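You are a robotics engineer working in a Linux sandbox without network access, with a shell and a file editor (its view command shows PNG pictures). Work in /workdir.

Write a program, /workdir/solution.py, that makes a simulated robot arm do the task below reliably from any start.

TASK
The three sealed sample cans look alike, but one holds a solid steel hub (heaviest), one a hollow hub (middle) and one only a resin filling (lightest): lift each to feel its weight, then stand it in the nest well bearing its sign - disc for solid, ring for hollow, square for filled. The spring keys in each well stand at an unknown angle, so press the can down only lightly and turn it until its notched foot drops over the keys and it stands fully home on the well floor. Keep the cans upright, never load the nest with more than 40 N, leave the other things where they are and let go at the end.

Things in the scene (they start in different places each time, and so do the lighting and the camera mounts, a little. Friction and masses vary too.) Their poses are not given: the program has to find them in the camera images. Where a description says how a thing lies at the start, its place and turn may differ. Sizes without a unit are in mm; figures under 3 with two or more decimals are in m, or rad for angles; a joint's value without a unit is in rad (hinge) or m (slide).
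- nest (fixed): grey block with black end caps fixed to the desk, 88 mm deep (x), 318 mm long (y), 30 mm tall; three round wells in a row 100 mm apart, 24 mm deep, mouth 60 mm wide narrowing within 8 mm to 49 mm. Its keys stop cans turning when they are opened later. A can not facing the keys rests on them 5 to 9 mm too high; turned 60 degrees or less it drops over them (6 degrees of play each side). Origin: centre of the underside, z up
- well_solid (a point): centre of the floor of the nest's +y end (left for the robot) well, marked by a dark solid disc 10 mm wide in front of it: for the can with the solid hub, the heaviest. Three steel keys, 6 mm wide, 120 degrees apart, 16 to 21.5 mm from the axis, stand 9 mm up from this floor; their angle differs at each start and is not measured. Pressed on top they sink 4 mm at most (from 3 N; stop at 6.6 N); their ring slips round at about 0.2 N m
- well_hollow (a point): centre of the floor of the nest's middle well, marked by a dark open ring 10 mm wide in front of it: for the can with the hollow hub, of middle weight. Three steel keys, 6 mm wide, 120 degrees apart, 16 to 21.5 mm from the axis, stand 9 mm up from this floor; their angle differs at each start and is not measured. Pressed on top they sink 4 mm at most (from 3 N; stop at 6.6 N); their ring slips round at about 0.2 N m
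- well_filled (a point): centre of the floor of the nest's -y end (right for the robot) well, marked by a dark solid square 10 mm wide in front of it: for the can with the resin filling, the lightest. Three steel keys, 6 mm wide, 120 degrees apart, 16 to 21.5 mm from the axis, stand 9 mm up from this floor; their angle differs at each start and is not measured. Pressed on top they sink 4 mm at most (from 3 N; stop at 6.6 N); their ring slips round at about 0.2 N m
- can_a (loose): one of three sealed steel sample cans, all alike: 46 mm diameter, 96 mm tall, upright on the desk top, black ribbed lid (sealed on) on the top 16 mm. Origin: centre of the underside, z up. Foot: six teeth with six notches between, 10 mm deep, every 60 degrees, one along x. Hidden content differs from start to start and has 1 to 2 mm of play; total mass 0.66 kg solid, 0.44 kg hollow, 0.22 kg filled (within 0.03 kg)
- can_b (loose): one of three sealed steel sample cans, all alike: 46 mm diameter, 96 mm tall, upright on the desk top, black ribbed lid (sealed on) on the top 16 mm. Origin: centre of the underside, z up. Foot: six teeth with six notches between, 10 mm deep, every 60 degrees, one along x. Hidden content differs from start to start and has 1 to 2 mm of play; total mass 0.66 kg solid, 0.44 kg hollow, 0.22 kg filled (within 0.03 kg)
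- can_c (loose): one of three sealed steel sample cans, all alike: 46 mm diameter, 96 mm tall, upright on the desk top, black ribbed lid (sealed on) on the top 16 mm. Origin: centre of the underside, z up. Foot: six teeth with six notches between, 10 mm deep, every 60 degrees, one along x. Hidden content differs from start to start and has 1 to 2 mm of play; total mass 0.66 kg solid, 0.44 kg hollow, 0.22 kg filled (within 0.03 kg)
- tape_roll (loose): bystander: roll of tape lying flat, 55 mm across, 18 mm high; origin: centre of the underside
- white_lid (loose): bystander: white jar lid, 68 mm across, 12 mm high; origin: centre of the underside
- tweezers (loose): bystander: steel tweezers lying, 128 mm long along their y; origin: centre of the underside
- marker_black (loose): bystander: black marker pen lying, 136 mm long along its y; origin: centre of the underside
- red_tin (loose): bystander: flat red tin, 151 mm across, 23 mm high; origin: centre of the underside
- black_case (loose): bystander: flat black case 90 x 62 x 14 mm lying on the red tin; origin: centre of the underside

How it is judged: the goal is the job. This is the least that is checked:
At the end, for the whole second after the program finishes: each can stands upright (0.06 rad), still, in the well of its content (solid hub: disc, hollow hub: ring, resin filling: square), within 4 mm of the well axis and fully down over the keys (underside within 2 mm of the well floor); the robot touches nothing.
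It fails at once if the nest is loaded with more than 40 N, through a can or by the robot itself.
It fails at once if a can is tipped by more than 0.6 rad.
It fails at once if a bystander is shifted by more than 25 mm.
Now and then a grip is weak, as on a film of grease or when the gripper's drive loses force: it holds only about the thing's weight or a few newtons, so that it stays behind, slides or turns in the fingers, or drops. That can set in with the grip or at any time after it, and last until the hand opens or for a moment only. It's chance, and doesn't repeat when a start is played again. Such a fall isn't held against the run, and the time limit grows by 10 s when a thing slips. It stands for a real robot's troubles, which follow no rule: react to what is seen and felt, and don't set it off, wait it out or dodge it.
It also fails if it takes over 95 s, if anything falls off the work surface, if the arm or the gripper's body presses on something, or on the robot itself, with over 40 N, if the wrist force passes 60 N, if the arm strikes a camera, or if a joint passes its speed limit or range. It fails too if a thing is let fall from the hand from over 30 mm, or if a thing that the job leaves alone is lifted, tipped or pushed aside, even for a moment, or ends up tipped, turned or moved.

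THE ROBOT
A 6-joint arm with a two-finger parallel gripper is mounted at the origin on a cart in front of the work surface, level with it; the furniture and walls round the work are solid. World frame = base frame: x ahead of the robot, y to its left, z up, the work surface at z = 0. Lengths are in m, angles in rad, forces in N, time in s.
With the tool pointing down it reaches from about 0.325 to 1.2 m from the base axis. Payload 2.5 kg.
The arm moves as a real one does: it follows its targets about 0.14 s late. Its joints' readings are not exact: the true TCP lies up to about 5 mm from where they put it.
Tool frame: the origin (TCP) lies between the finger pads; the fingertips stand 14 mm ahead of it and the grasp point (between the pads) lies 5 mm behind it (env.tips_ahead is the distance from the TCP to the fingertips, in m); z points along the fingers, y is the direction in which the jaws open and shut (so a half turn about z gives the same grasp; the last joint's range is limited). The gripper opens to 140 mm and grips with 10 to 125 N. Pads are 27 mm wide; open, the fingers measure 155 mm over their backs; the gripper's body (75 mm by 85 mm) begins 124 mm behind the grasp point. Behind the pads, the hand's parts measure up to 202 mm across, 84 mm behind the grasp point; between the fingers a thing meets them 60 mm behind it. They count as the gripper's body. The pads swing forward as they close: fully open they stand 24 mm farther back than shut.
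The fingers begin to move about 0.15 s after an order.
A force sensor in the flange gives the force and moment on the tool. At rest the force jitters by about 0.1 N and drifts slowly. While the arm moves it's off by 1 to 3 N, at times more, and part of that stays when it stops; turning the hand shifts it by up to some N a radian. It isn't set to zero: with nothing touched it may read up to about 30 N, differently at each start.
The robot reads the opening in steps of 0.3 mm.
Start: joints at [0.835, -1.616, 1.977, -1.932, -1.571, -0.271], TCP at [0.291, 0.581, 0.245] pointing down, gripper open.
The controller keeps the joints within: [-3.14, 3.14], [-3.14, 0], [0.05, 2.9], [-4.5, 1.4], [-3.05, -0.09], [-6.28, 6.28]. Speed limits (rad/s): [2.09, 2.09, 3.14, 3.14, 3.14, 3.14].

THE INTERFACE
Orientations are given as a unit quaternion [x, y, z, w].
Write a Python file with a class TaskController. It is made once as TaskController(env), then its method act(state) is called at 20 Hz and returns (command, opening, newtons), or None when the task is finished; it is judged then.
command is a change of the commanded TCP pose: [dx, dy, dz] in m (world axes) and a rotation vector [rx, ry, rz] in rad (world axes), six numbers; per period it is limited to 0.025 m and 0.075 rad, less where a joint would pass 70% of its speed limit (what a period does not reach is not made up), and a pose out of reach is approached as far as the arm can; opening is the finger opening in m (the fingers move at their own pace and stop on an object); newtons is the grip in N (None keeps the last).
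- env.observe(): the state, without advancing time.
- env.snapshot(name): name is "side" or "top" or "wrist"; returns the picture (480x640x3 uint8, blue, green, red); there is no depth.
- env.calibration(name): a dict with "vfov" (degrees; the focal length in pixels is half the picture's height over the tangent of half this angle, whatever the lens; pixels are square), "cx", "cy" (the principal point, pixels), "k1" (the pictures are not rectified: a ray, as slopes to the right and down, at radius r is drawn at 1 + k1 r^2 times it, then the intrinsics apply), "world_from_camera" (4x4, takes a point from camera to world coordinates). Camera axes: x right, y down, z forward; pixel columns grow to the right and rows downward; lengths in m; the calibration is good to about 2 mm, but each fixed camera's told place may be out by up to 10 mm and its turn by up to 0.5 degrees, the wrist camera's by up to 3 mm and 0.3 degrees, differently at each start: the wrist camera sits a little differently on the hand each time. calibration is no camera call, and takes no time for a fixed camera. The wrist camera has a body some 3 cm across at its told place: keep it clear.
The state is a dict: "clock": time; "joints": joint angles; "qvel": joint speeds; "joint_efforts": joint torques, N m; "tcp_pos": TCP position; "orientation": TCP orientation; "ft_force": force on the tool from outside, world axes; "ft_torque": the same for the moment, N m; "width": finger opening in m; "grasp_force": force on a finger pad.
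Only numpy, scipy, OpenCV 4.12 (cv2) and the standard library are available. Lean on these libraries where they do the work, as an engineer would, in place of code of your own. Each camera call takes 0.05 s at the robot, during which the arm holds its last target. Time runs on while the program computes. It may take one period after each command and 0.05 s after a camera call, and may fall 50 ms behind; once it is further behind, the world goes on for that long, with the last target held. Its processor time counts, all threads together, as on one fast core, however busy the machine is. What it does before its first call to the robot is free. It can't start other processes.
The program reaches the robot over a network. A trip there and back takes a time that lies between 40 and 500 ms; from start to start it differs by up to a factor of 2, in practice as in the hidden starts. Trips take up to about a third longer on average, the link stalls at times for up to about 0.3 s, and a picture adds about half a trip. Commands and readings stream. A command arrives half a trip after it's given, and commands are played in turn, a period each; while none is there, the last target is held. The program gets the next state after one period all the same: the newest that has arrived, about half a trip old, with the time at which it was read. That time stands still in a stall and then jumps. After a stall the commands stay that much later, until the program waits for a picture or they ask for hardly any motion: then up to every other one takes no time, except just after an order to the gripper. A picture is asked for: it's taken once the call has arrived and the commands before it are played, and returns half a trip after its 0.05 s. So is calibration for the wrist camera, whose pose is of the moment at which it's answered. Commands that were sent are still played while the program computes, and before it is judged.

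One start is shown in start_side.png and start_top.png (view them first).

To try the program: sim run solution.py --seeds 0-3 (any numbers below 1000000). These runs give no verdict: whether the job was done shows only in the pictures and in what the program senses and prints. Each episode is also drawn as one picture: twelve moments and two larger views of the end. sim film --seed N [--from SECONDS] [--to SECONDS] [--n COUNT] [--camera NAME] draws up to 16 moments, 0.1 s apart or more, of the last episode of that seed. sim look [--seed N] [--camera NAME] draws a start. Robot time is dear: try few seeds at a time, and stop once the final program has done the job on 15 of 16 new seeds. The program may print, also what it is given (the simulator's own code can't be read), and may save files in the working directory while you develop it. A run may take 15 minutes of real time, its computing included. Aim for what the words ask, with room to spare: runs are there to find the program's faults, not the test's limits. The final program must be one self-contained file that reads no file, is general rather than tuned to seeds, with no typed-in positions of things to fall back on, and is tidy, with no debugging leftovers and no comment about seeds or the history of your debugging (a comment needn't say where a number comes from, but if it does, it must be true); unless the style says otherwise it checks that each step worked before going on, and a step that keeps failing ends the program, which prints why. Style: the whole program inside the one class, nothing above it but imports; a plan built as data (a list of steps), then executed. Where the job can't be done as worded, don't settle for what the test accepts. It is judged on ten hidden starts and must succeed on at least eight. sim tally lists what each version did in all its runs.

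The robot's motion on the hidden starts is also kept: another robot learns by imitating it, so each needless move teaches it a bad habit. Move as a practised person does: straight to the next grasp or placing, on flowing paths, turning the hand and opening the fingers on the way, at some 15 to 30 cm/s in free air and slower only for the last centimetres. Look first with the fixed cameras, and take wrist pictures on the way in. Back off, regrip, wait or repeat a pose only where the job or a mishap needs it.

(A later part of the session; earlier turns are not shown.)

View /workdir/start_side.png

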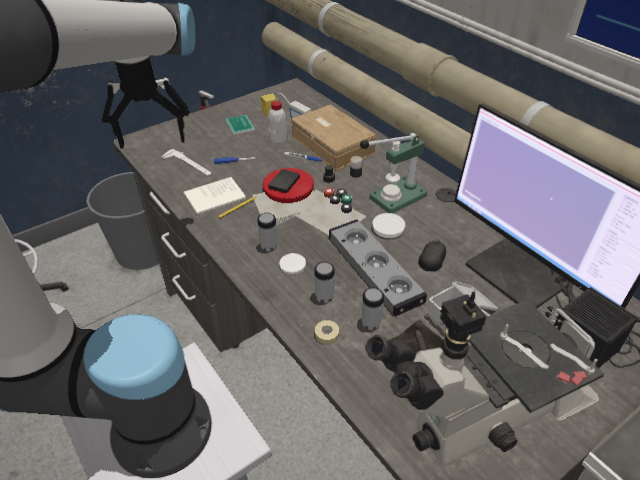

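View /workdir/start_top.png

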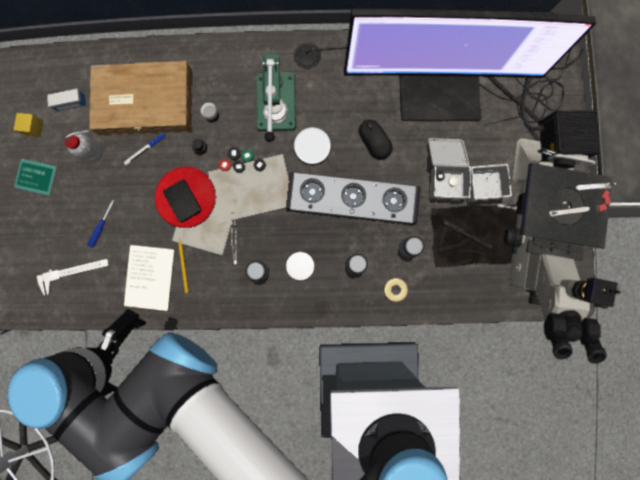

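```bash
cd /workdir/dev; python3 show.py logs/3048_23763.pkl 0 16.5
```

View /workdir/pics/film_17_0.png

```text
reach   0.00 [291.5 580.8 245.1] [-0.1  0.2  0.1] y 63.4 63.4 h 0.0 [0 0 0] Fz -9.0 Mz -0.06 w 140.0 g 0.0
reach   0.81 [292.1 579.8 244.9] [-0.7  1.3  0.4] y 63.5 63.4 h 0.0 [0 0 0] Fz -8.9 Mz -0.06 w 140.0 g 0.0
reach   0.87 [293.5 577.2 244.2] [-2.1  3.8  1.1] y 63.7 63.4 h 0.0 [0 0 0] Fz -9.2 Mz -0.06 w 140.0 g 0.0
reach   0.92 [296.1 572.6 242.9] [-4.7  8.5  2.3] y 64.2 63.4 h 0.0 [0 0 0] Fz -8.9 Mz -0.06 w 140.0 g 0.0
reach   0.96 [300.1 565.6 241. ] [-8.6 15.4  4.2] y 64.9 63.4 h 0.0 [0 0 0] Fz -8.7 Mz -0.05 w 140.0 g 0.0
reach   1.02 [305.2 556.5 238.5] [-13.5  24.1   6.6] y 65.8 63.4 h 0.0 [0 0 0] Fz -9.1 Mz -0.06 w 140.0 g 0.0
reach   1.07 [311.2 545.9 235.6] [-18.8  33.5   9.2] y 66.8 63.5 h 0.0 [0 0 0] Fz -8.7 Mz -0.07 w 140.0 g 0.0
reach   1.12 [317.6 534.5 232.5] [-24.   42.7  11.7] y 67.9 63.8 h 0.0 [0 0 0] Fz -9.2 Mz -0.05 w 140.0 g 0.0
reach   1.17 [324.1 522.9 229.3] [-28.4  50.7  13.9] y 69.0 64.1 h 0.0 [0 0 0] Fz -9.0 Mz -0.06 w 140.0 g 0.0
reach   1.23 [330.7 511.2 226.2] [-31.2  55.7  15.2] y 70.2 64.8 h 0.0 [0 0 0] Fz -8.7 Mz -0.06 w 140.0 g 0.0
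reach   1.27 [337.2 499.6 223. ] [-33.3  59.6  16.3] y 71.3 65.6 h 0.0 [0 0 0] Fz -8.4 Mz -0.05 w 140.0 g 0.0
reach   1.32 [343.8 488.  219.8] [-35.5  63.6  17.4] y 72.5 66.3 h 0.0 [0 0 0] Fz -9.7 Mz -0.06 w 140.0 g 0.0
reach   1.37 [350.4 476.3 216.6] [-36.2  65.1  17.8] y 73.6 67.3 h 0.0 [0 0 0] Fz -9.8 Mz -0.06 w 140.0 g 0.0
reach   1.43 [356.9 464.7 213.5] [-35.6  63.9  17.5] y 74.7 68.5 h 0.0 [0 0 0] Fz -10.1 Mz -0.05 w 140.0 g 0.0
reach   1.47 [363.5 453.  210.3] [-36.8  66.2  18.1] y 75.9 69.4 h 0.0 [0 0 0] Fz -9.3 Mz -0.06 w 140.0 g 0.0
reach   1.52 [370.  441.4 207.1] [-36.8  66.4  18.2] y 77.0 70.5 h 0.0 [0 0 0] Fz -9.5 Mz -0.06 w 130.1 g 0.0
reach   1.57 [376.6 429.8 203.9] [-35.8  64.5  17.6] y 78.1 71.9 h 0.0 [0 0 0] Fz -9.4 Mz -0.05 w 115.5 g 0.0
reach   1.62 [383.1 418.1 200.8] [-36.9  66.5  18.2] y 79.3 72.8 h 0.0 [0 0 0] Fz -8.8 Mz -0.06 w 105.1 g 0.0
reach   1.67 [389.7 406.5 197.6] [-36.9  66.5  18.2] y 80.4 73.9 h 0.0 [0 0 0] Fz -9.4 Mz -0.07 w 92.6 g 0.0
reach   1.72 [396.2 394.9 194.4] [-36.9  66.5  18.2] y 81.5 75.1 h 0.0 [0 0 0] Fz -9.7 Mz -0.06 w 80.1 g 0.0
reach   1.77 [402.8 383.2 191.2] [-37.   66.5  18.2] y 82.7 76.2 h 0.0 [0 0 0] Fz -10.1 Mz -0.05 w 76.2 g 0.0
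reach   1.82 [409.3 371.6 188.1] [-37.   66.6  18.2] y 83.8 77.3 h 0.0 [0 0 0] Fz -9.9 Mz -0.06 w 76.0 g 0.0
reach   1.88 [415.9 360.  184.9] [-35.8  64.6  17.7] y 84.9 78.7 h 0.0 [0 0 0] Fz -9.3 Mz -0.05 w 76.0 g 0.0
reach   1.92 [422.5 348.3 181.7] [-36.9  66.5  18.2] y 86.1 79.6 h 0.0 [0 0 0] Fz -8.8 Mz -0.06 w 76.0 g 0.0
reach   1.98 [429.  336.7 178.6] [-35.8  64.6  17.6] y 87.2 80.9 h 0.0 [0 0 0] Fz -9.1 Mz -0.06 w 76.0 g 0.0
reach   2.01 [435.6 325.1 175.4] [-38.   68.5  18.7] y 88.4 81.7 h 0.0 [0 0 0] Fz -9.0 Mz -0.05 w 76.0 g 0.0
reach   2.07 [442.1 313.4 172.2] [-37.   66.6  18.2] y 89.5 83.0 h 0.0 [0 0 0] Fz -9.9 Mz -0.05 w 76.0 g 0.0
reach   2.12 [448.7 301.8 169. ] [-37.   66.6  18.1] y 90.6 84.1 h 0.0 [0 0 0] Fz -8.5 Mz -0.05 w 76.0 g 0.0
reach   2.17 [455.2 290.2 165.9] [-37.   66.6  18.2] y 91.8 85.3 h 0.0 [0 0 0] Fz -9.6 Mz -0.05 w 76.0 g 0.0
reach   2.22 [461.8 278.5 162.7] [-36.9  66.6  18.2] y 92.9 86.4 h 0.0 [0 0 0] Fz -9.2 Mz -0.04 w 76.0 g 0.0
reach   2.27 [468.2 267.1 159.6] [-36.8  66.4  18.1] y 94.0 87.5 h 0.0 [0 0 0] Fz -8.4 Mz -0.04 w 76.0 g 0.0
reach   2.32 [474.2 256.5 156.7] [-36.3  65.4  17.8] y 95.0 88.7 h 0.0 [0 0 0] Fz -8.0 Mz -0.05 w 76.0 g 0.0
reach   2.37 [479.3 247.4 154.2] [-34.8  62.9  17.2] y 95.9 89.8 h 0.0 [0 0 0] Fz -9.7 Mz -0.04 w 76.0 g 0.0
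reach   2.41 [483.2 240.5 152.3] [-33.3  60.2  16.4] y 96.6 90.8 h 0.0 [0 0 0] Fz -9.6 Mz -0.04 w 76.0 g 0.0
reach   2.48 [485.9 235.8 151. ] [-27.3  49.4  13.4] y 97.1 92.3 h 0.0 [0 0 0] Fz -9.6 Mz -0.04 w 76.0 g 0.0
reach   2.52 [487.3 233.2 150.3] [-23.4  42.5  11.6] y 97.3 93.2 h 0.0 [0 0 0] Fz -9.4 Mz -0.04 w 76.0 g 0.0
reach   2.58 [487.9 232.2 150.1] [-17.1  31.2   8.4] y 97.4 94.4 h 0.0 [0 0 0] Fz -8.9 Mz -0.05 w 76.0 g 0.0
reach   2.62 [488. 232. 150.] [-12.1  22.1   6. ] y 97.4 95.3 h 0.0 [0 0 0] Fz -9.7 Mz -0.04 w 76.0 g 0.0
reach   2.67 [488. 232. 150.] [-7.9 14.5  3.9] y 97.4 96.0 h 0.0 [0 0 0] Fz -9.8 Mz -0.05 w 76.0 g 0.0
reach   2.71 [488. 232. 150.] [-5.7 10.5  2.8] y 97.4 96.4 h 0.0 [0 0 0] Fz -10.3 Mz -0.05 w 76.0 g 0.0
reach   2.77 [488. 232. 150.] [-2.7  4.9  1.3] y 97.4 96.9 h 0.0 [0 0 0] Fz -10.2 Mz -0.04 w 76.0 g 0.0
reach   2.82 [488. 232. 150.] [-1.6  2.9  0.7] y 97.4 97.1 h 0.0 [0 0 0] Fz -9.4 Mz -0.04 w 76.0 g 0.0
reach   2.87 [488. 232. 150.] [-0.8  1.5  0.4] y 97.4 97.3 h 0.0 [0 0 0] Fz -9.1 Mz -0.04 w 76.0 g 0.0
descend 2.92 [488.  232.  149.8] [-0.3  0.7  0.4] y 97.4 97.3 h 0.0 [0 0 0] Fz -9.4 Mz -0.05 w 76.0 g 0.0
descend 3.15 [487.8 232.  148.7] [0.2 0.1 1.4] y 97.4 97.4 h 0.0 [0 0 0] Fz -9.7 Mz -0.05 w 76.0 g 0.0
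descend 3.20 [487.3 232.  146. ] [0.7 0.  4. ] y 97.4 97.4 h 0.0 [0 0 0] Fz -9.2 Mz -0.06 w 76.0 g 0.0
descend 3.25 [486.6 232.  141.3] [ 1.5 -0.   8.7] y 97.4 97.4 h 0.0 [0 0 0] Fz -9.1 Mz -0.04 w 76.0 g 0.0
descend 3.31 [485.4 232.1 134.6] [ 2.6 -0.  15.3] y 97.4 97.4 h 0.0 [0 0 0] Fz -9.2 Mz -0.05 w 76.0 g 0.0
descend 3.36 [484.3 232.1 126.3] [ 3.6 -0.  23.1] y 97.4 97.4 h 0.0 [0 0 0] Fz -8.8 Mz -0.06 w 76.0 g 0.0
descend 3.39 [483.5 232.1 117. ] [ 4.4 -0.1 31.6] y 97.4 97.4 h 0.0 [0 0 0] Fz -8.1 Mz -0.04 w 76.0 g 0.0
descend 3.45 [483.1 232.1 107.5] [ 4.5 -0.  38.5] y 97.4 97.4 h 0.0 [0 0 0] Fz -7.5 Mz -0.06 w 76.0 g 0.0
descend 3.51 [483.  232.1  98. ] [ 3.8 -0.  43.1] y 97.4 97.4 h 0.0 [0 0 0] Fz -8.4 Mz -0.05 w 76.0 g 0.0
descend 3.54 [483.  232.1  88.5] [ 3.3  0.  48.9] y 97.4 97.4 h 0.0 [0 0 0] Fz -8.8 Mz -0.06 w 76.0 g 0.0
descend 3.60 [483.  232.1  79.3] [ 2.3  0.1 49.9] y 97.4 97.4 h 0.0 [0 0 0] Fz -9.3 Mz -0.05 w 76.0 g 0.0
descend 3.65 [483.  232.1  70.9] [ 1.5  0.1 50.2] y 97.4 97.4 h 0.0 [0 0 0] Fz -9.5 Mz -0.06 w 76.0 g 0.0
descend 3.71 [483.  232.1  64.1] [ 0.9  0.1 47.2] y 97.4 97.4 h 0.0 [0 0 0] Fz -8.8 Mz -0.04 w 76.0 g 0.0
descend 3.75 [483.  232.1  59.3] [ 0.7  0.1 44.7] y 97.4 97.4 h 0.0 [0 0 0] Fz -9.5 Mz -0.05 w 76.0 g 0.0
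descend 3.80 [483.  232.1  56.6] [ 0.5  0.1 38.3] y 97.4 97.4 h 0.0 [0 0 0] Fz -8.5 Mz -0.05 w 76.0 g 0.0
descend 3.86 [483.  232.1  55.5] [ 0.3  0.  29. ] y 97.4 97.4 h 0.0 [0 0 0] Fz -9.3 Mz -0.05 w 76.0 g 0.0
descend 3.91 [483.  232.1  55.2] [ 0.2  0.1 20.9] y 97.4 97.4 h 0.0 [0 0 0] Fz -10.3 Mz -0.05 w 76.0 g 0.0
grip    3.95 [483.  232.1  55.2] [ 0.  0. 15.] y 97.4 97.4 h 0.0 [0 0 0] Fz -10.3 Mz -0.05 w 76.0 g 0.0
grip    4.00 [483.  232.1  55.2] [-0.   0.   9.3] y 97.4 97.4 h 0.0 [0 0 0] Fz -10.0 Mz -0.07 w 76.0 g 0.0
grip    4.05 [483.  232.1  55.2] [-0.2 -0.1  5.2] y 97.4 97.4 h 0.0 [0 0 0] Fz -10.2 Mz -0.06 w 76.0 g 0.0
grip    4.11 [483.  232.1  55.2] [-0.2 -0.   2.4] y 97.4 97.4 h 0.0 [0 0 0] Fz -9.6 Mz -0.06 w 76.0 g 0.0
grip    4.14 [483.  232.1  55.2] [-0.3  0.   1.5] y 97.4 97.4 h 0.0 [0 0 0] Fz -9.7 Mz -0.06 w 76.0 g 0.0
grip    4.20 [483.  232.1  55.2] [-0.2  0.   0.6] y 97.4 97.4 h 0.0 [0 0 0] Fz -9.0 Mz -0.06 w 76.0 g 0.0
grip    4.25 [483.  232.1  55.2] [-0.1  0.   0.3] y 97.4 97.4 h 0.0 [0 0 0] Fz -8.9 Mz -0.04 w 76.0 g 0.0
grip    4.31 [483.  232.1  55.2] [-0.   0.   0.2] y 97.4 97.4 h 0.0 [0 0 0] Fz -9.5 Mz -0.06 w 76.0 g 0.0
grip    4.35 [483.  232.1  55.2] [-0.   0.   0.1] y 97.4 97.4 h 0.0 [0 0 0] Fz -9.2 Mz -0.05 w 76.0 g 0.0
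grip    4.39 [483.  232.1  55.2] [-0.  0.  0.] y 97.4 97.4 h 0.0 [0 0 0] Fz -9.2 Mz -0.05 w 76.0 g 0.0
grip    4.46 [483.  232.1  55.2] [0. 0. 0.] y 97.4 97.4 h 0.0 [0 0 0] Fz -9.3 Mz -0.05 w 64.0 g 0.0
grip    4.50 [483.  232.1  55.2] [-0.  0. -0.] y 97.4 97.4 h 0.0 [0 0 0] Fz -9.3 Mz -0.05 w 53.5 g 0.0
grip    4.55 [483.  232.1  55.2] [0.1 0.1 0.1] y 97.4 97.4 h 0.0 [0 0 0] Fz -6.3 Mz -0.05 w 44.9 g 39.3
weigh   4.60 [483.  232.1  55.6] [ 0.2  0.  -0.2] y 97.4 97.4 h 0.0 [0 0 0] Fz -7.1 Mz -0.05 w 44.9 g 39.3
weigh   4.85 [483.  232.1  57.1] [ 0.2  0.1 -1.6] y 97.4 97.4 h 0.0 [0 0 0] Fz -7.3 Mz -0.05 w 44.9 g 39.3
weigh   4.89 [483.  232.1  60.3] [ 0.2  0.  -4.9] y 97.4 97.4 h 0.0 [0 0 0] Fz -7.4 Mz -0.05 w 44.9 g 39.3
weigh   4.93 [483.  232.1  65.2] [ 0.1  0.  -9.8] y 97.4 97.4 h 0.0 [0 0 0] Fz -7.8 Mz -0.05 w 44.9 g 39.3
weigh   4.99 [483.  232.1  71.3] [  0.    0.  -15.8] y 97.4 97.4 h 0.0 [0 0 0] Fz -13.0 Mz -0.05 w 44.9 g 39.7
weigh   5.04 [483.  232.1  77.7] [ -0.3  -0.  -21.8] y 97.4 97.4 h 0.0 [0 0 0] Fz -14.6 Mz -0.04 w 44.9 g 39.8
weigh   5.09 [483.  232.1  84.2] [ -0.5  -0.  -26.8] y 97.4 97.4 h 0.0 [0 0 0] Fz -15.2 Mz -0.04 w 44.9 g 39.8
weigh   5.15 [483.  232.1  90.2] [ -0.7  -0.1 -29.4] y 97.4 97.4 h 0.0 [0 0 0] Fz -15.3 Mz -0.04 w 44.9 g 39.8
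weigh   5.19 [483.  232.1  95.2] [ -0.6  -0.1 -30.8] y 97.4 97.4 h 0.0 [0 0 0] Fz -14.3 Mz -0.04 w 44.9 g 39.8
weigh   5.25 [483.  232.1  98.4] [ -0.5  -0.  -28. ] y 97.4 97.4 h 0.0 [0 0 0] Fz -14.0 Mz -0.04 w 44.9 g 39.8
weigh   5.29 [483.  232.1  99.9] [ -0.4  -0.  -24.9] y 97.4 97.4 h 0.0 [0 0 0] Fz -14.2 Mz -0.05 w 44.9 g 39.8
weigh   5.34 [483.  232.1 100.2] [ -0.3  -0.  -19.5] y 97.4 97.4 h 0.0 [0 0 0] Fz -13.5 Mz -0.05 w 44.9 g 39.8
weigh   5.39 [483.  232.1 100.2] [ -0.2   0.  -13.9] y 97.4 97.4 h 0.0 [0 0 0] Fz -13.4 Mz -0.05 w 44.9 g 39.8
weigh   5.44 [483.  232.1 100.2] [-0.1 -0.  -9. ] y 97.4 97.4 h 0.0 [0 0 0] Fz -12.3 Mz -0.05 w 44.9 g 39.8
weigh   5.50 [483.  232.1 100.2] [-0.   0.  -4.7] y 97.4 97.4 h 0.0 [0 0 0] Fz -13.0 Mz -0.05 w 44.9 g 39.8
weigh   5.54 [483.  232.1 100.2] [-0.1  0.  -2.9] y 97.4 97.4 h 0.0 [0 0 0] Fz -13.0 Mz -0.05 w 44.9 g 39.8
weigh   5.60 [483.  232.1 100.2] [-0.1  0.  -1.4] y 97.4 97.4 h 0.0 [0 0 0] Fz -13.3 Mz -0.05 w 44.9 g 39.8
weigh   5.64 [483.  232.1 100.2] [-0.2 -0.  -0.9] y 97.4 97.4 h 0.0 [0 0 0] Fz -13.7 Mz -0.04 w 44.9 g 39.8
weigh   5.68 [483.  232.1 100.2] [-0.3  0.  -0.6] y 97.4 97.4 h 0.0 [0 0 0] Fz -13.5 Mz -0.04 w 44.9 g 39.8
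weigh   5.74 [483.  232.1 100.2] [-0.3  0.  -0.4] y 97.4 97.4 h 0.0 [0 0 0] Fz -13.7 Mz -0.04 w 44.9 g 39.8
weigh   5.79 [483.  232.1 100.2] [-0.3  0.  -0.4] y 97.4 97.4 h 0.0 [0 0 0] Fz -13.6 Mz -0.04 w 44.9 g 39.8
weigh   5.83 [483.  232.1 100.2] [-0.3  0.  -0.3] y 97.4 97.4 h 0.0 [0 0 0] Fz -14.0 Mz -0.03 w 44.9 g 39.8
weigh   5.89 [483.  232.1 100.2] [-0.4 -0.  -0.4] y 97.4 97.4 h 0.0 [0 0 0] Fz -13.9 Mz -0.05 w 44.9 g 39.8
weigh   5.94 [483.  232.1 100.2] [-0.4 -0.  -0.3] y 97.4 97.4 h 0.0 [0 0 0] Fz -14.1 Mz -0.05 w 44.9 g 39.8
weigh   5.99 [483.  232.1 100.2] [-0.4 -0.  -0.3] y 97.4 97.4 h 0.0 [0 0 0] Fz -14.1 Mz -0.06 w 44.9 g 39.8
carry   6.05 [483.1 232.  100.2] [-0.5  0.1 -0.3] y 97.4 97.4 h 0.0 [0 0 0] Fz -13.8 Mz -0.04 w 44.9 g 39.8
carry   6.28 [483.7 231.3 100.2] [-1.   0.8 -0.3] y 97.4 97.4 h 0.0 [0 0 0] Fz -14.1 Mz -0.05 w 44.9 g 39.8
carry   6.34 [485.1 229.7 100.2] [-2.5  2.4 -0.3] y 97.4 97.4 h 0.0 [0 0 0] Fz -14.1 Mz -0.04 w 44.9 g 39.8
carry   6.38 [487.7 226.7 100.3] [-5.   5.4 -0.4] y 97.4 97.4 h 0.0 [0 0 0] Fz -14.0 Mz -0.05 w 44.9 g 39.8
carry   6.44 [491.6 222.3 100.3] [-8.8  9.7 -0.4] y 97.4 97.4 h 0.0 [0 0 0] Fz -14.0 Mz -0.05 w 44.9 g 39.8
carry   6.49 [496.6 216.5 100.3] [-13.6  15.1  -0.4] y 97.4 97.4 h 0.0 [0 0 0] Fz -14.0 Mz -0.05 w 44.9 g 39.8
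carry   6.53 [502.5 209.7 100.3] [-18.8  21.2  -0.4] y 97.4 97.4 h 0.0 [0 0 0] Fz -13.6 Mz -0.04 w 44.9 g 39.8
carry   6.58 [508.8 202.4 100.4] [-24.   27.2  -0.5] y 97.4 97.5 h 0.0 [0 0 0] Fz -13.7 Mz -0.05 w 44.9 g 39.8
carry   6.63 [515.3 195.  100.4] [-27.8  31.4  -0.5] y 97.4 97.4 h 0.0 [0 0 0] Fz -13.5 Mz -0.04 w 44.9 g 39.8
carry   6.69 [521.7 187.6 100.4] [-30.   34.1  -0.5] y 97.4 97.5 h 0.0 [0 0 0] Fz -13.3 Mz -0.05 w 44.9 g 39.8
carry   6.73 [528.2 180.2 100.5] [-32.8  37.4  -0.5] y 97.4 97.4 h 0.0 [0 0 0] Fz -13.4 Mz -0.06 w 44.9 g 39.8
carry   6.78 [534.7 172.7 100.5] [-34.3  39.2  -0.5] y 97.4 97.4 h 0.0 [0 0 0] Fz -13.6 Mz -0.04 w 44.9 g 39.8
carry   6.83 [541.1 165.3 100.5] [-35.2  40.2  -0.5] y 97.4 97.4 h 0.0 [0 0 0] Fz -13.5 Mz -0.05 w 44.9 g 39.8
carry   6.88 [547.6 157.9 100.6] [-36.6  42.   -0.5] y 97.4 97.4 h 0.0 [0 0 0] Fz -12.6 Mz -0.05 w 44.9 g 39.8
carry   6.93 [554.  150.5 100.6] [-35.8  41.1  -0.5] y 97.4 97.4 h 0.0 [0 0 0] Fz -12.9 Mz -0.06 w 44.9 g 39.8
carry   6.97 [560.5 143.1 100.6] [-37.   42.4  -0.5] y 97.4 97.4 h 0.0 [0 0 0] Fz -13.0 Mz -0.06 w 44.9 g 39.8
carry   7.03 [566.9 135.6 100.7] [-36.   41.3  -0.5] y 97.4 97.4 h 0.0 [0 0 0] Fz -13.5 Mz -0.06 w 44.9 g 39.8
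carry   7.08 [573.3 128.4 100.7] [-35.8  41.2  -0.5] y 97.4 97.4 h 0.0 [0 0 0] Fz -13.3 Mz -0.06 w 44.9 g 39.8
carry   7.14 [579.2 121.6 100.7] [-34.3  39.3  -0.4] y 97.4 97.4 h 0.0 [0 0 0] Fz -12.4 Mz -0.05 w 44.9 g 39.8
carry   7.18 [584.2 115.8 100.7] [-33.9  39.   -0.5] y 97.4 97.4 h 0.0 [0 0 0] Fz -13.1 Mz -0.05 w 44.9 g 39.8
carry   7.23 [588.1 111.3 100.8] [-31.4  36.   -0.4] y 97.4 97.4 h 0.0 [0 0 0] Fz -13.9 Mz -0.04 w 44.9 g 39.8
carry   7.28 [590.7 108.4 100.8] [-27.5  31.6  -0.4] y 97.4 97.4 h 0.0 [0 0 0] Fz -13.7 Mz -0.05 w 44.9 g 39.8
carry   7.34 [592.1 106.7 100.8] [-21.6  24.9  -0.4] y 97.4 97.4 h 0.0 [0 0 0] Fz -13.4 Mz -0.03 w 44.9 g 39.8
carry   7.39 [592.6 106.1 100.8] [-16.5  19.   -0.4] y 97.4 97.4 h 0.0 [0 0 0] Fz -12.5 Mz -0.05 w 44.9 g 39.8
carry   7.44 [592.8 105.9 100.8] [-11.6  13.3  -0.3] y 97.4 97.4 h 0.0 [0 0 0] Fz -14.0 Mz -0.05 w 44.9 g 39.8
aim     7.49 [592.8 105.9 100.8] [-7.5  8.6 -0.2] y 97.4 97.4 h 0.0 [0 0 0] Fz -12.7 Mz -0.05 w 44.9 g 39.8
aim     7.53 [592.8 105.9 100.8] [-5.   5.7 -0.3] y 97.4 97.4 h 0.0 [0 0 0] Fz -13.5 Mz -0.04 w 44.9 g 39.8
aim     7.58 [592.8 105.9 100.8] [-2.9  3.2 -0.3] y 97.4 97.4 h 0.0 [0 0 0] Fz -13.8 Mz -0.05 w 44.9 g 39.8
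aim     7.63 [592.8 105.9 100.8] [-1.7  1.7 -0.3] y 97.4 97.4 h 0.0 [0 0 0] Fz -13.7 Mz -0.05 w 44.9 g 39.8
aim     7.69 [592.8 105.9 100.8] [-1.   0.8 -0.4] y 97.4 97.4 h 0.0 [0 0 0] Fz -13.6 Mz -0.05 w 44.9 g 39.8
aim     7.73 [592.8 105.9 100.8] [-0.7  0.5 -0.4] y 97.4 97.4 h 0.0 [0 0 0] Fz -13.7 Mz -0.05 w 44.9 g 39.8
aim     7.79 [592.8 105.9 100.8] [-0.5  0.2 -0.4] y 97.4 97.4 h 0.0 [0 0 0] Fz -13.9 Mz -0.05 w 44.9 g 39.8
aim     7.83 [592.8 105.9 100.8] [-0.4  0.2 -0.3] y 97.4 97.4 h 0.0 [0 0 0] Fz -13.6 Mz -0.05 w 44.9 g 39.8
press   7.88 [593.1 106.   99.1] [-0.8  0.   1.3] y 97.4 97.4 h 37.3 [ 0.1 -0.   0. ] Fz -13.6 Mz -0.06 w 44.9 g 39.8
press   8.12 [593.4 106.1  97.4] [-1.  -0.1  3.1] y 97.4 97.4 h 35.6 [ 0. -0.  0.] Fz -13.7 Mz -0.05 w 44.9 g 39.8
press   8.16 [593.7 106.2  95.7] [-1.3 -0.2  4.8] y 97.4 97.4 h 33.8 [ 0.  -0.   0.1] Fz -13.7 Mz -0.05 w 44.9 g 39.8
press   8.22 [594.  106.2  93.9] [-1.5 -0.2  6.4] y 97.4 97.4 h 32.1 [ 0.6 -0.1  0. ] Fz -13.1 Mz -0.06 w 44.9 g 39.8
press   8.27 [594.2 106.3  92.2] [-1.6 -0.2  7.6] y 97.4 97.4 h 30.4 [ 0.6 -0.1 -0. ] Fz -13.1 Mz -0.07 w 44.9 g 39.8
press   8.32 [594.3 106.3  90.5] [-1.5 -0.2  8.3] y 97.4 97.4 h 28.7 [ 0.8 -0.1 -0.1] Fz -12.9 Mz -0.04 w 44.9 g 39.8
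press   8.37 [594.3 106.3  88.8] [-1.3 -0.2  8.7] y 97.4 97.4 h 27.0 [ 0.5 -0.1 -0.1] Fz -13.2 Mz -0.05 w 44.9 g 39.8
press   8.41 [594.3 106.3  87.6] [-1.1 -0.1  8.7] y 97.4 97.4 h 25.8 [ 0.7 -0.1 -0. ] Fz -13.0 Mz -0.05 w 44.9 g 39.8
< truncated lines 140-146 >
... [ 0.1 -0.1 -0.1] Fz -13.6 Mz -0.05 w 44.9 g 39.8
press   8.82 [594.3 106.3  77.6] [-0.4  0.1  6.6] y 97.4 97.4 h 15.7 [-0.1 -0.1 -0. ] Fz -13.8 Mz -0.05 w 44.9 g 39.8
press   8.87 [594.3 106.3  76.3] [-0.4  0.1  6.6] y 97.4 97.4 h 14.5 [ 0.2 -0.1 -0. ] Fz -13.5 Mz -0.05 w 44.9 g 39.8
press   8.92 [594.3 106.3  75.1] [-0.4  0.1  6.6] y 97.4 97.4 h 13.2 [ 0.7 -0.1 -0. ] Fz -13.0 Mz -0.05 w 44.9 g 39.8
press   8.97 [594.3 106.3  73.8] [-0.4  0.   6.6] y 97.4 97.4 h 12.0 [ 0.8 -0.2 -0.1] Fz -12.9 Mz -0.05 w 44.9 g 39.8
press   9.01 [594.3 106.3  72.7] [-0.4  0.1  6.7] y 97.4 97.4 h 10.8 [ 0.8 -0.1 -0.1] Fz -12.9 Mz -0.04 w 44.9 g 39.8
press   9.07 [594.3 106.3  71.7] [-0.4  0.1  6.1] y 97.4 97.4 h 9.9 [ 0.4 -0.2 -0.1] Fz -13.3 Mz -0.04 w 44.9 g 39.8
press   9.11 [594.3 106.3  71. ] [-0.4  0.1  5.8] y 97.4 97.4 h 9.2 [ 0.2 -0.1 -0.1] Fz -13.5 Mz -0.04 w 44.9 g 39.8
press   9.16 [594.3 106.3  70.4] [-0.4  0.1  5.2] y 97.4 97.4 h 8.6 [ 0.5 -0.1 -0. ] Fz -13.2 Mz -0.05 w 44.9 g 39.8
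press   9.22 [594.3 106.3  69.9] [-0.3  0.1  4.3] y 97.4 97.4 h 8.1 [ 0.5 -0.1 -0.1] Fz -13.2 Mz -0.05 w 44.9 g 39.8
press   9.27 [594.3 106.3  69.6] [-0.4  0.1  3.5] y 97.4 97.4 h 7.8 [ 0.9 -0.1 -0. ] Fz -12.8 Mz -0.05 w 44.9 g 39.8
press   9.32 [594.3 106.3  69.3] [-0.4  0.1  2.6] y 97.4 97.4 h 7.5 [ 0.6 -0.1 -0. ] Fz -13.1 Mz -0.04 w 44.9 g 39.8
press   9.38 [594.3 106.3  69. ] [-0.4  0.1  2.1] y 97.4 97.4 h 7.2 [ 0.5 -0.1 -0. ] Fz -13.2 Mz -0.05 w 44.9 g 39.8
press   9.43 [594.3 106.3  68.8] [-0.4  0.1  1.6] y 97.4 97.4 h 7.0 [ 1.  -0.3 -0. ] Fz -12.7 Mz -0.04 w 44.9 g 39.8
press   9.45 [594.3 106.3  68.8] [-0.4  0.1  1.4] y 97.4 97.4 h 7.0 [ 0.4  0.1 -0.2] Fz -13.3 Mz -0.03 w 44.9 g 39.8
press   9.45 [594.3 106.3  68.8] [-0.4  0.1  1.4] y 97.4 97.4 h 7.0 [ 0.4  0.1 -0.2] Fz -13.3 Mz -0.03 w 44.9 g 39.8
lower   9.56 [594.3 106.3  68.2] [-0.3  0.   1.1] y 97.4 97.4 h 6.4 [ 0.7  0.1 -0.3] Fz -13.0 Mz -0.03 w 44.9 g 39.8
lower   9.62 [594.3 106.3  67.6] [-0.3  0.1  1.4] y 97.4 97.4 h 5.8 [ 0.9  0.1 -0.3] Fz -12.8 Mz -0.03 w 44.9 g 39.8
lower   9.67 [594.3 106.3  67. ] [-0.3  0.   1.8] y 97.4 97.4 h 5.2 [ 1.   0.  -0.3] Fz -12.7 Mz -0.02 w 44.9 g 39.8
lower   9.72 [594.3 106.3  66.4] [-0.3  0.   2.3] y 97.4 97.4 h 4.6 [ 1.  -0.  -0.4] Fz -12.7 Mz -0.02 w 44.9 g 39.8
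lower   9.77 [594.3 106.3  65.8] [-0.3  0.   2.7] y 97.4 97.4 h 4.0 [ 1.4 -0.2 -0.4] Fz -12.3 Mz -0.01 w 44.9 g 39.8
lower   9.82 [594.3 106.3  65.2] [-0.3  0.   2.9] y 97.4 97.4 h 3.4 [ 1.3 -0.1 -0.4] Fz -12.4 Mz -0.02 w 44.9 g 39.8
lower   9.87 [594.3 106.3  64.6] [-0.3  0.   3. ] y 97.4 97.4 h 2.8 [ 1.3 -0.1 -0.4] Fz -12.4 Mz -0.02 w 44.9 g 39.8
lower   9.93 [594.3 106.3  64. ] [-0.3  0.   3. ] y 97.4 97.4 h 2.2 [ 1.9 -0.2 -0.4] Fz -11.8 Mz 0.00 w 44.9 g 39.8
lower   9.97 [594.3 106.3  63.5] [-0.3  0.   3. ] y 97.4 97.4 h 1.7 [ 1.7 -0.2 -0.5] Fz -12.0 Mz 0.01 w 44.9 g 39.8
lower   10.02 [594.3 106.3  63.2] [-0.3  0.   2.8] y 97.4 97.4 h 1.4 [ 1.9 -0.3 -0.5] Fz -11.8 Mz 0.00 w 44.9 g 39.8
lower   10.06 [594.3 106.3  62.9] [-0.3  0.   2.6] y 97.4 97.4 h 1.1 [ 2.2 -0.3 -0.5] Fz -11.5 Mz 0.01 w 44.9 g 39.8
lower   10.12 [594.3 106.3  62.6] [-0.2  0.   2.2] y 97.4 97.4 h 0.8 [ 2.2 -0.3 -0.4] Fz -11.5 Mz 0.01 w 44.9 g 39.8
lower   10.17 [594.3 106.3  62.4] [-0.3  0.   1.8] y 97.4 97.4 h 0.6 [ 2.4 -0.3 -0.4] Fz -11.3 Mz 0.00 w 44.9 g 39.8
lower   10.22 [594.3 106.3  62.4] [-0.3  0.   1.3] y 97.4 97.4 h 0.6 [ 2.4 -0.3 -0.4] Fz -11.3 Mz 0.02 w 44.9 g 39.8
lower   10.27 [594.3 106.3  62.4] [-0.3  0.1  0.9] y 97.4 97.4 h 0.6 [ 2.2 -0.3 -0.5] Fz -11.5 Mz 0.03 w 44.9 g 39.8
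release 10.32 [594.3 106.3  62.4] [-0.2  0.1  0.6] y 97.4 97.4 h 0.6 [ 2.5 -0.3 -0.5] Fz -11.2 Mz 0.02 w 44.9 g 39.8
release 10.38 [594.3 106.3  62.4] [-0.2  0.   0.2] y 97.4 97.4 h 0.6 [ 2.7 -0.3 -0.5] Fz -11.0 Mz 0.03 w 44.9 g 39.8
release 10.42 [594.3 106.3  62.4] [-0.3  0.1  0. ] y 97.4 97.4 h 0.6 [ 2.9 -0.4 -0.4] Fz -10.8 Mz 0.02 w 44.9 g 39.8
release 10.47 [594.3 106.3  62.4] [-0.2  0.1 -0.1] y 97.4 97.4 h 0.6 [ 2.8 -0.4 -0.5] Fz -10.9 Mz 0.03 w 44.9 g 39.8
release 10.52 [594.3 106.3  62.4] [-0.3  0.  -0.1] y 97.4 97.4 h 0.6 [ 2.5 -0.4 -0.4] Fz -11.2 Mz 0.03 w 44.9 g 39.8
release 10.56 [594.3 106.3  62.4] [-0.2  0.  -0.1] y 97.4 97.4 h 0.6 [ 2.8 -0.5 -0.5] Fz -10.9 Mz 0.01 w 44.9 g 39.8
release 10.62 [594.3 106.3  62.4] [-0.1  0.1 -0.1] y 97.4 97.4 h 0.6 [ 5.3 -0.1 -0.1] Fz -8.4 Mz -0.06 w 56.9 g 0.0
reach   10.68 [594.3 106.3  62.7] [-0.  -0.  -0.3] y 97.4 97.4 h 0.0 [0 0 0] Fz -8.6 Mz -0.05 w 61.7 g 0.0
reach   10.90 [594.3 106.3  63.9] [ 0.   0.  -1.4] y 97.4 97.4 h 0.0 [0 0 0] Fz -8.5 Mz -0.04 w 62.0 g 0.0
reach   10.95 [594.3 106.3  66.8] [-0.   0.  -4.4] y 97.4 97.4 h 0.0 [0 0 0] Fz -8.6 Mz -0.05 w 62.0 g 0.0
reach   11.00 [594.3 106.3  72.2] [ 0.   0.  -9.7] y 97.4 97.4 h 0.0 [0 0 0] Fz -8.9 Mz -0.05 w 62.0 g 0.0
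reach   11.06 [594.3 106.3  80.2] [ -0.    0.  -17.7] y 97.4 97.4 h 0.0 [0 0 0] Fz -8.9 Mz -0.05 w 62.0 g 0.0
reach   11.10 [594.3 106.3  90.7] [ -0.1   0.  -27.8] y 97.4 97.4 h 0.0 [0 0 0] Fz -9.5 Mz -0.04 w 62.0 g 0.0
reach   11.15 [594.3 106.3 103. ] [ -0.2   0.  -38.9] y 97.4 97.4 h 0.0 [0 0 0] Fz -10.2 Mz -0.04 w 62.0 g 0.0
reach   11.21 [594.3 106.3 116.2] [ -0.3   0.  -49.2] y 97.4 97.4 h 0.0 [0 0 0] Fz -11.1 Mz -0.05 w 62.0 g 0.0
reach   11.25 [594.3 106.3 129.6] [ -0.3   0.  -59. ] y 97.4 97.4 h 0.0 [0 0 0] Fz -10.7 Mz -0.05 w 62.0 g 0.0
reach   11.29 [593.8 106.2 143. ] [  0.2   0.1 -67.3] y 97.4 97.4 h 0.0 [0 0 0] Fz -11.0 Mz -0.04 w 62.0 g 0.0
reach   11.35 [589.7 105.6 155.7] [  4.4   0.7 -70.1] y 97.4 97.4 h 0.0 [0 0 0] Fz -10.4 Mz -0.06 w 62.0 g 0.0
reach   11.39 [579.7 104.1 164.3] [ 14.4   2.2 -70.1] y 97.4 97.4 h 0.0 [0 0 0] Fz -10.4 Mz -0.05 w 62.0 g 0.0
reach   11.45 [566.7 102.1 166.7] [ 27.6   4.2 -58.8] y 97.4 97.4 h 0.0 [0 0 0] Fz -10.9 Mz -0.04 w 62.0 g 0.0
reach   11.50 [553.5 100.1 165.6] [ 40.9   6.1 -45. ] y 97.4 97.4 h 0.0 [0 0 0] Fz -11.1 Mz -0.05 w 62.0 g 0.0
reach   11.56 [540.3  98.1 164.2] [ 52.8   7.8 -28.5] y 97.4 97.4 h 0.0 [0 0 0] Fz -8.4 Mz -0.05 w 63.0 g 0.0
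reach   11.60 [527.1  96.1 162.7] [ 62.9   9.2 -17. ] y 97.4 97.4 h 0.0 [0 0 0] Fz -7.0 Mz -0.05 w 71.9 g 0.0
reach   11.66 [513.9  94.1 161.2] [67.8  9.9 -4.8] y 97.4 97.4 h 0.0 [0 0 0] Fz -5.9 Mz -0.05 w 76.0 g 0.0
reach   11.70 [500.9  92.2 159.7] [72.5 10.6  1.2] y 97.4 97.4 h 0.0 [0 0 0] Fz -6.7 Mz -0.04 w 76.0 g 0.0
reach   11.75 [488.9  90.3 158.4] [73.  10.7  5.1] y 97.4 97.4 h 0.0 [0 0 0] Fz -7.6 Mz -0.05 w 76.0 g 0.0
reach   11.80 [478.5  88.8 157.2] [70.7 10.4  6.8] y 97.4 97.4 h 0.0 [0 0 0] Fz -8.2 Mz -0.05 w 76.0 g 0.0
reach   11.85 [470.6  87.6 156.3] [65.7  9.7  7.1] y 97.4 97.4 h 0.0 [0 0 0] Fz -8.3 Mz -0.04 w 76.0 g 0.0
reach   11.90 [465.3  86.8 155.7] [57.9  8.5  6.7] y 97.4 97.4 h 0.0 [0 0 0] Fz -9.1 Mz -0.05 w 76.0 g 0.0
reach   11.96 [462.4  86.3 155.4] [45.8  6.7  5.5] y 97.4 97.4 h 0.0 [0 0 0] Fz -9.8 Mz -0.05 w 76.0 g 0.0
reach   12.00 [461.3  86.2 155.3] [37.   5.4  4.5] y 97.4 97.4 h 0.0 [0 0 0] Fz -9.8 Mz -0.04 w 76.0 g 0.0
reach   12.05 [461.   86.1 155.2] [26.4  3.9  3.3] y 97.4 97.4 h 0.0 [0 0 0] Fz -10.0 Mz -0.05 w 76.0 g 0.0
reach   12.11 [461.   86.1 155.2] [16.2  2.4  2.1] y 97.4 97.4 h 0.0 [0 0 0] Fz -8.8 Mz -0.05 w 76.0 g 0.0
reach   12.15 [461.   86.1 155.2] [10.6  1.6  1.4] y 97.4 97.4 h 0.0 [0 0 0] Fz -9.5 Mz -0.05 w 76.0 g 0.0
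reach   12.20 [461.   86.1 155.2] [6.  1.  0.8] y 97.4 97.4 h 0.0 [0 0 0] Fz -8.8 Mz -0.04 w 76.0 g 0.0
reach   12.25 [461.   86.1 155.2] [3.2 0.5 0.5] y 97.4 97.4 h 0.0 [0 0 0] Fz -9.0 Mz -0.05 w 76.0 g 0.0
reach   12.30 [461.   86.1 155.2] [1.6 0.3 0.3] y 97.4 97.4 h 0.0 [0 0 0] Fz -9.3 Mz -0.06 w 76.0 g 0.0
descend 12.35 [461.   86.1 155. ] [0.9 0.2 0.4] y 97.4 97.4 h 0.0 [0 0 0] Fz -8.9 Mz -0.05 w 76.0 g 0.0
descend 12.59 [461.1  86.2 153.9] [-0.   0.   1.3] y 97.4 97.4 h 0.0 [0 0 0] Fz -9.0 Mz -0.05 w 76.0 g 0.0
descend 12.65 [461.2  86.2 151.3] [-0.1 -0.1  3.9] y 97.4 97.4 h 0.0 [0 0 0] Fz -8.8 Mz -0.05 w 76.0 g 0.0
descend 12.69 [461.3  86.3 146.8] [-0.3 -0.2  8.5] y 97.4 97.4 h 0.0 [0 0 0] Fz -8.9 Mz -0.06 w 76.0 g 0.0
descend 12.73 [461.6  86.5 140.3] [-0.5 -0.3 15. ] y 97.4 97.4 h 0.0 [0 0 0] Fz -8.7 Mz -0.05 w 76.0 g 0.0
descend 12.79 [461.8  86.7 132.3] [-0.7 -0.5 22.6] y 97.4 97.4 h 0.0 [0 0 0] Fz -8.5 Mz -0.05 w 76.0 g 0.0
descend 12.85 [462.   86.8 123.4] [-0.7 -0.6 30. ] y 97.4 97.4 h 0.0 [0 0 0] Fz -7.8 Mz -0.05 w 76.0 g 0.0
descend 12.90 [462.1  86.8 114.3] [-0.6 -0.6 36.5] y 97.4 97.4 h 0.0 [0 0 0] Fz -7.9 Mz -0.05 w 76.0 g 0.0
descend 12.93 [462.1  86.9 105.2] [-0.5 -0.6 43.1] y 97.4 97.4 h 0.0 [0 0 0] Fz -7.7 Mz -0.04 w 76.0 g 0.0
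descend 12.99 [462.1  86.9  96.1] [-0.3 -0.5 45.9] y 97.4 97.4 h 0.0 [0 0 0] Fz -7.9 Mz -0.05 w 76.0 g 0.0
descend 13.04 [462.1  86.9  87. ] [ 0.  -0.3 48.1] y 97.4 97.4 h 0.0 [0 0 0] Fz -7.7 Mz -0.04 w 76.0 g 0.0
descend 13.09 [462.1  86.9  78.1] [ 0.2 -0.2 49.1] y 97.4 97.4 h 0.0 [0 0 0] Fz -8.7 Mz -0.05 w 76.0 g 0.0
descend 13.14 [462.1  86.9  70.1] [ 0.2 -0.2 48.7] y 97.4 97.4 h 0.0 [0 0 0] Fz -9.0 Mz -0.04 w 76.0 g 0.0
descend 13.19 [462.1  86.9  63.6] [ 0.2 -0.1 46.9] y 97.4 97.4 h 0.0 [0 0 0] Fz -8.3 Mz -0.05 w 76.0 g 0.0
descend 13.25 [462.1  86.9  59. ] [ 0.3 -0.  41.4] y 97.4 97.4 h 0.0 [0 0 0] Fz -9.1 Mz -0.04 w 76.0 g 0.0
descend 13.29 [462.1  86.9  56.4] [ 0.3 -0.  36.7] y 97.4 97.4 h 0.0 [0 0 0] Fz -9.5 Mz -0.05 w 76.0 g 0.0
descend 13.34 [462.1  86.9  55.4] [ 0.2 -0.  29.1] y 97.4 97.4 h 0.0 [0 0 0] Fz -9.1 Mz -0.05 w 76.0 g 0.0
descend 13.39 [462.1  86.9  55.1] [ 0.2 -0.  21.3] y 97.4 97.4 h 0.0 [0 0 0] Fz -9.5 Mz -0.05 w 76.0 g 0.0
grip    13.45 [462.1  86.9  55.1] [-0.   0.  13.3] y 97.4 97.4 h 0.0 [0 0 0] Fz -9.0 Mz -0.06 w 76.0 g 0.0
grip    13.49 [462.1  86.9  55.1] [-0.1  0.   8.9] y 97.4 97.4 h 0.0 [0 0 0] Fz -10.1 Mz -0.05 w 76.0 g 0.0
grip    13.54 [462.1  86.9  55.1] [-0.2  0.1  5. ] y 97.4 97.4 h 0.0 [0 0 0] Fz -10.1 Mz -0.05 w 76.0 g 0.0
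grip    13.59 [462.1  86.9  55.1] [-0.3  0.1  2.6] y 97.4 97.4 h 0.0 [0 0 0] Fz -9.9 Mz -0.05 w 76.0 g 0.0
grip    13.64 [462.1  86.9  55.1] [-0.2  0.   1.3] y 97.4 97.4 h 0.0 [0 0 0] Fz -9.8 Mz -0.04 w 76.0 g 0.0
grip    13.69 [462.1  86.9  55.1] [-0.2  0.1  0.6] y 97.4 97.4 h 0.0 [0 0 0] Fz -9.0 Mz -0.04 w 76.0 g 0.0
grip    13.74 [462.1  86.9  55.1] [-0.1  0.1  0.3] y 97.4 97.4 h 0.0 [0 0 0] Fz -9.1 Mz -0.05 w 76.0 g 0.0
grip    13.79 [462.1  86.9  55.1] [-0.1  0.   0.1] y 97.4 97.4 h 0.0 [0 0 0] Fz -9.2 Mz -0.05 w 76.0 g 0.0
grip    13.84 [462.1  86.9  55.1] [-0.1  0.   0.1] y 97.4 97.4 h 0.0 [0 0 0] Fz -9.2 Mz -0.05 w 76.0 g 0.0
grip    13.88 [462.1  86.9  55.1] [-0.   0.   0.1] y 97.4 97.4 h 0.0 [0 0 0] Fz -9.3 Mz -0.06 w 76.0 g 0.0
grip    13.94 [462.1  86.9  55.1] [0. 0. 0.] y 97.4 97.4 h 0.0 [0 0 0] Fz -9.1 Mz -0.05 w 66.0 g 0.0
grip    13.98 [462.1  86.9  55.1] [-0.  0.  0.] y 97.4 97.4 h 0.0 [0 0 0] Fz -9.0 Mz -0.05 w 55.8 g 0.0
grip    14.04 [462.1  86.9  55.1] [0.1 0.  0.1] y 97.4 97.4 h 0.0 [0 0 0] Fz -4.9 Mz -0.06 w 44.9 g 39.1
recover 14.09 [462.1  86.9  55.1] [0.  0.  0.1] y 97.4 97.4 h -6.0 [ 7.7 -1.9 -0.1] Fz -6.0 Mz -0.05 w 44.9 g 39.2
recover 14.34 [462.1  86.9  55.1] [-0.1  0.  -0. ] y 97.4 97.4 h -6.0 [ 4.2 -0.  -0.1] Fz -9.5 Mz -0.06 w 45.4 g 13.1
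recover 14.40 [462.1  86.9  55.2] [-0.1  0.  -0.1] y 97.4 97.4 h -6.0 [ 4.  -0.  -0.1] Fz -9.7 Mz -0.05 w 45.6 g 12.3
recover 14.44 [462.1  86.9  55.2] [-0.1  0.  -0. ] y 97.4 97.4 h -6.0 [ 4.2 -0.1 -0.1] Fz -9.5 Mz -0.05 w 45.6 g 12.2
recover 14.49 [462.1  86.9  55.2] [-0. -0. -0.] y 97.4 97.4 h -5.8 [ 4.1 -0.1 -0.1] Fz -9.6 Mz -0.06 w 45.6 g 12.2
recover 14.73 [462.1  86.9  55.2] [-0.1  0.  -0.1] y 97.4 97.4 h -5.8 [ 3.9 -0.  -0.2] Fz -9.8 Mz -0.05 w 45.6 g 12.2
recover 14.78 [462.1  86.9  55.2] [-0.1  0.  -0. ] y 97.4 97.4 h -5.8 [ 3.6  0.  -0.2] Fz -10.1 Mz -0.05 w 45.6 g 12.2
recover 14.82 [462.1  86.9  55.2] [-0.1  0.1 -0.1] y 97.4 97.4 h -5.8 [ 3.8 -0.  -0.1] Fz -9.9 Mz -0.05 w 45.6 g 12.2
recover 14.88 [462.1  86.9  55.2] [-0.1  0.1 -0. ] y 97.4 97.4 h -5.8 [ 3.7 -0.  -0.1] Fz -10.0 Mz -0.05 w 45.6 g 12.2
recover 14.92 [462.1  86.9  55.2] [-0.1  0.  -0.1] y 97.4 97.4 h -5.8 [ 4.5 -0.2 -0.1] Fz -9.2 Mz -0.06 w 46.4 g 0.0
descend 14.97 [462.2  86.8  55. ] [-0.1  0.1  0.2] y 97.4 97.4 h -6.0 [ 4.9 -0.1 -0.1] Fz -8.8 Mz -0.06 w 59.4 g 0.0
descend 15.03 [462.3  86.6  54.6] [-0.2  0.4  0.5] y 97.4 97.4 h -6.3 [ 4.9 -0.2 -0.1] Fz -8.8 Mz -0.05 w 62.0 g 0.0
descend 15.07 [462.4  86.5  54.5] [-0.2  0.4  0.7] y 97.4 97.4 h -6.5 [ 4.9 -0.2 -0.1] Fz -8.9 Mz -0.05 w 62.0 g 0.0
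grip    15.13 [462.4  86.5  54.5] [-0.2  0.4  0.7] y 97.4 97.4 h -6.5 [ 4.9 -0.2 -0. ] Fz -8.8 Mz -0.06 w 62.0 g 0.0
grip    15.18 [462.4  86.5  54.5] [-0.2  0.4  0.6] y 97.4 97.4 h -6.5 [ 5.1 -0.2 -0. ] Fz -8.6 Mz -0.04 w 62.0 g 0.0
grip    15.22 [462.4  86.5  54.5] [-0.2  0.3  0.5] y 97.4 97.4 h -6.5 [ 5.2 -0.1 -0.1] Fz -8.5 Mz -0.03 w 62.0 g 0.0
grip    15.28 [462.4  86.5  54.5] [-0.1  0.2  0.3] y 97.4 97.4 h -6.5 [ 4.8 -0.1 -0.1] Fz -8.9 Mz -0.04 w 62.0 g 0.0
grip    15.33 [462.4  86.5  54.5] [-0.1  0.1  0.2] y 97.4 97.4 h -6.5 [ 4.8 -0.1 -0.1] Fz -8.9 Mz -0.04 w 62.0 g 0.0
grip    15.38 [462.4  86.5  54.5] [-0.   0.1  0.1] y 97.4 97.4 h -6.5 [ 4.6 -0.1 -0.1] Fz -9.1 Mz -0.04 w 61.2 g 0.0
grip    15.43 [462.4  86.5  54.5] [-0.   0.   0.1] y 97.4 97.4 h -6.5 [ 4.8 -0.1 -0.1] Fz -8.9 Mz -0.05 w 50.0 g 0.0
grip    15.47 [462.4  86.5  54.5] [0.1 0.  0.1] y 97.4 97.4 h -6.5 [ 9.1 -2.2 -0.2] Fz -4.6 Mz -0.04 w 44.9 g 39.1
recover 15.53 [462.4  86.5  54.5] [0.1 0.  0.1] y 97.4 97.4 h -5.9 [ 8.4 -2.  -0.1] Fz -5.3 Mz -0.05 w 44.9 g 39.1
recover 15.78 [462.4  86.5  54.5] [-0.  0. -0.] y 97.4 97.4 h -5.9 [ 4.4 -0.2 -0.1] Fz -9.3 Mz -0.05 w 45.6 g 8.0
recover 15.82 [462.4  86.5  54.5] [-0.  0. -0.] y 97.4 97.4 h -5.9 [ 4.8 -0.3 -0.1] Fz -8.9 Mz -0.05 w 45.6 g 7.5
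recover 15.88 [462.4  86.5  54.5] [-0. -0. -0.] y 97.4 97.4 h -5.9 [ 4.9 -0.3 -0.1] Fz -8.8 Mz -0.04 w 45.6 g 7.4
recover 15.93 [462.4  86.5  54.5] [-0.  0. -0.] y 97.4 97.4 h -5.8 [ 4.4 -0.3 -0.1] Fz -9.3 Mz -0.05 w 45.6 g 7.4
recover 16.15 [462.4  86.5  54.5] [-0.1  0.  -0. ] y 97.4 97.4 h -5.8 [ 4.1 -0.2 -0.1] Fz -9.6 Mz -0.05 w 45.6 g 7.3
recover 16.20 [462.4  86.5  54.5] [-0.1  0.  -0. ] y 97.4 97.4 h -5.8 [ 4.1 -0.2 -0.1] Fz -9.6 Mz -0.04 w 45.6 g 7.3
recover 16.25 [462.4  86.5  54.5] [-0.  0.  0.] y 97.4 97.4 h -5.8 [ 4.1 -0.3 -0.1] Fz -9.6 Mz -0.05 w 45.6 g 7.3
recover 16.30 [462.4  86.5  54.5] [-0.  0. -0.] y 97.4 97.4 h -5.8 [ 4.  -0.3 -0.2] Fz -9.7 Mz -0.06 w 45.6 g 7.3
recover 16.34 [462.4  86.5  54.5] [-0.  0.  0.] y 97.4 97.4 h -5.8 [ 4.4 -0.2 -0.1] Fz -9.3 Mz -0.05 w 46.4 g 0.0
descend 16.40 [462.5  86.5  54.5] [-0.   0.   0.1] y 97.4 97.4 h -5.9 [ 4.6 -0.1 -0.1] Fz -9.1 Mz -0.05 w 59.7 g 0.0
descend 16.40 [462.6  86.4  54.5] [-0.2  0.1  0.1] y 97.4 97.4 h -5.9 [ 4.6 -0.1 -0.1] Fz -9.1 Mz -0.05 w 59.7 g 0.0
descend 16.50 [462.6  86.4  54.5] [-0.2  0.1  0.1] y 97.4 97.4 h -5.9 [ 4.4 -0.1 -0.1] Fz -9.3 Mz -0.05 w 62.0 g 0.0
```

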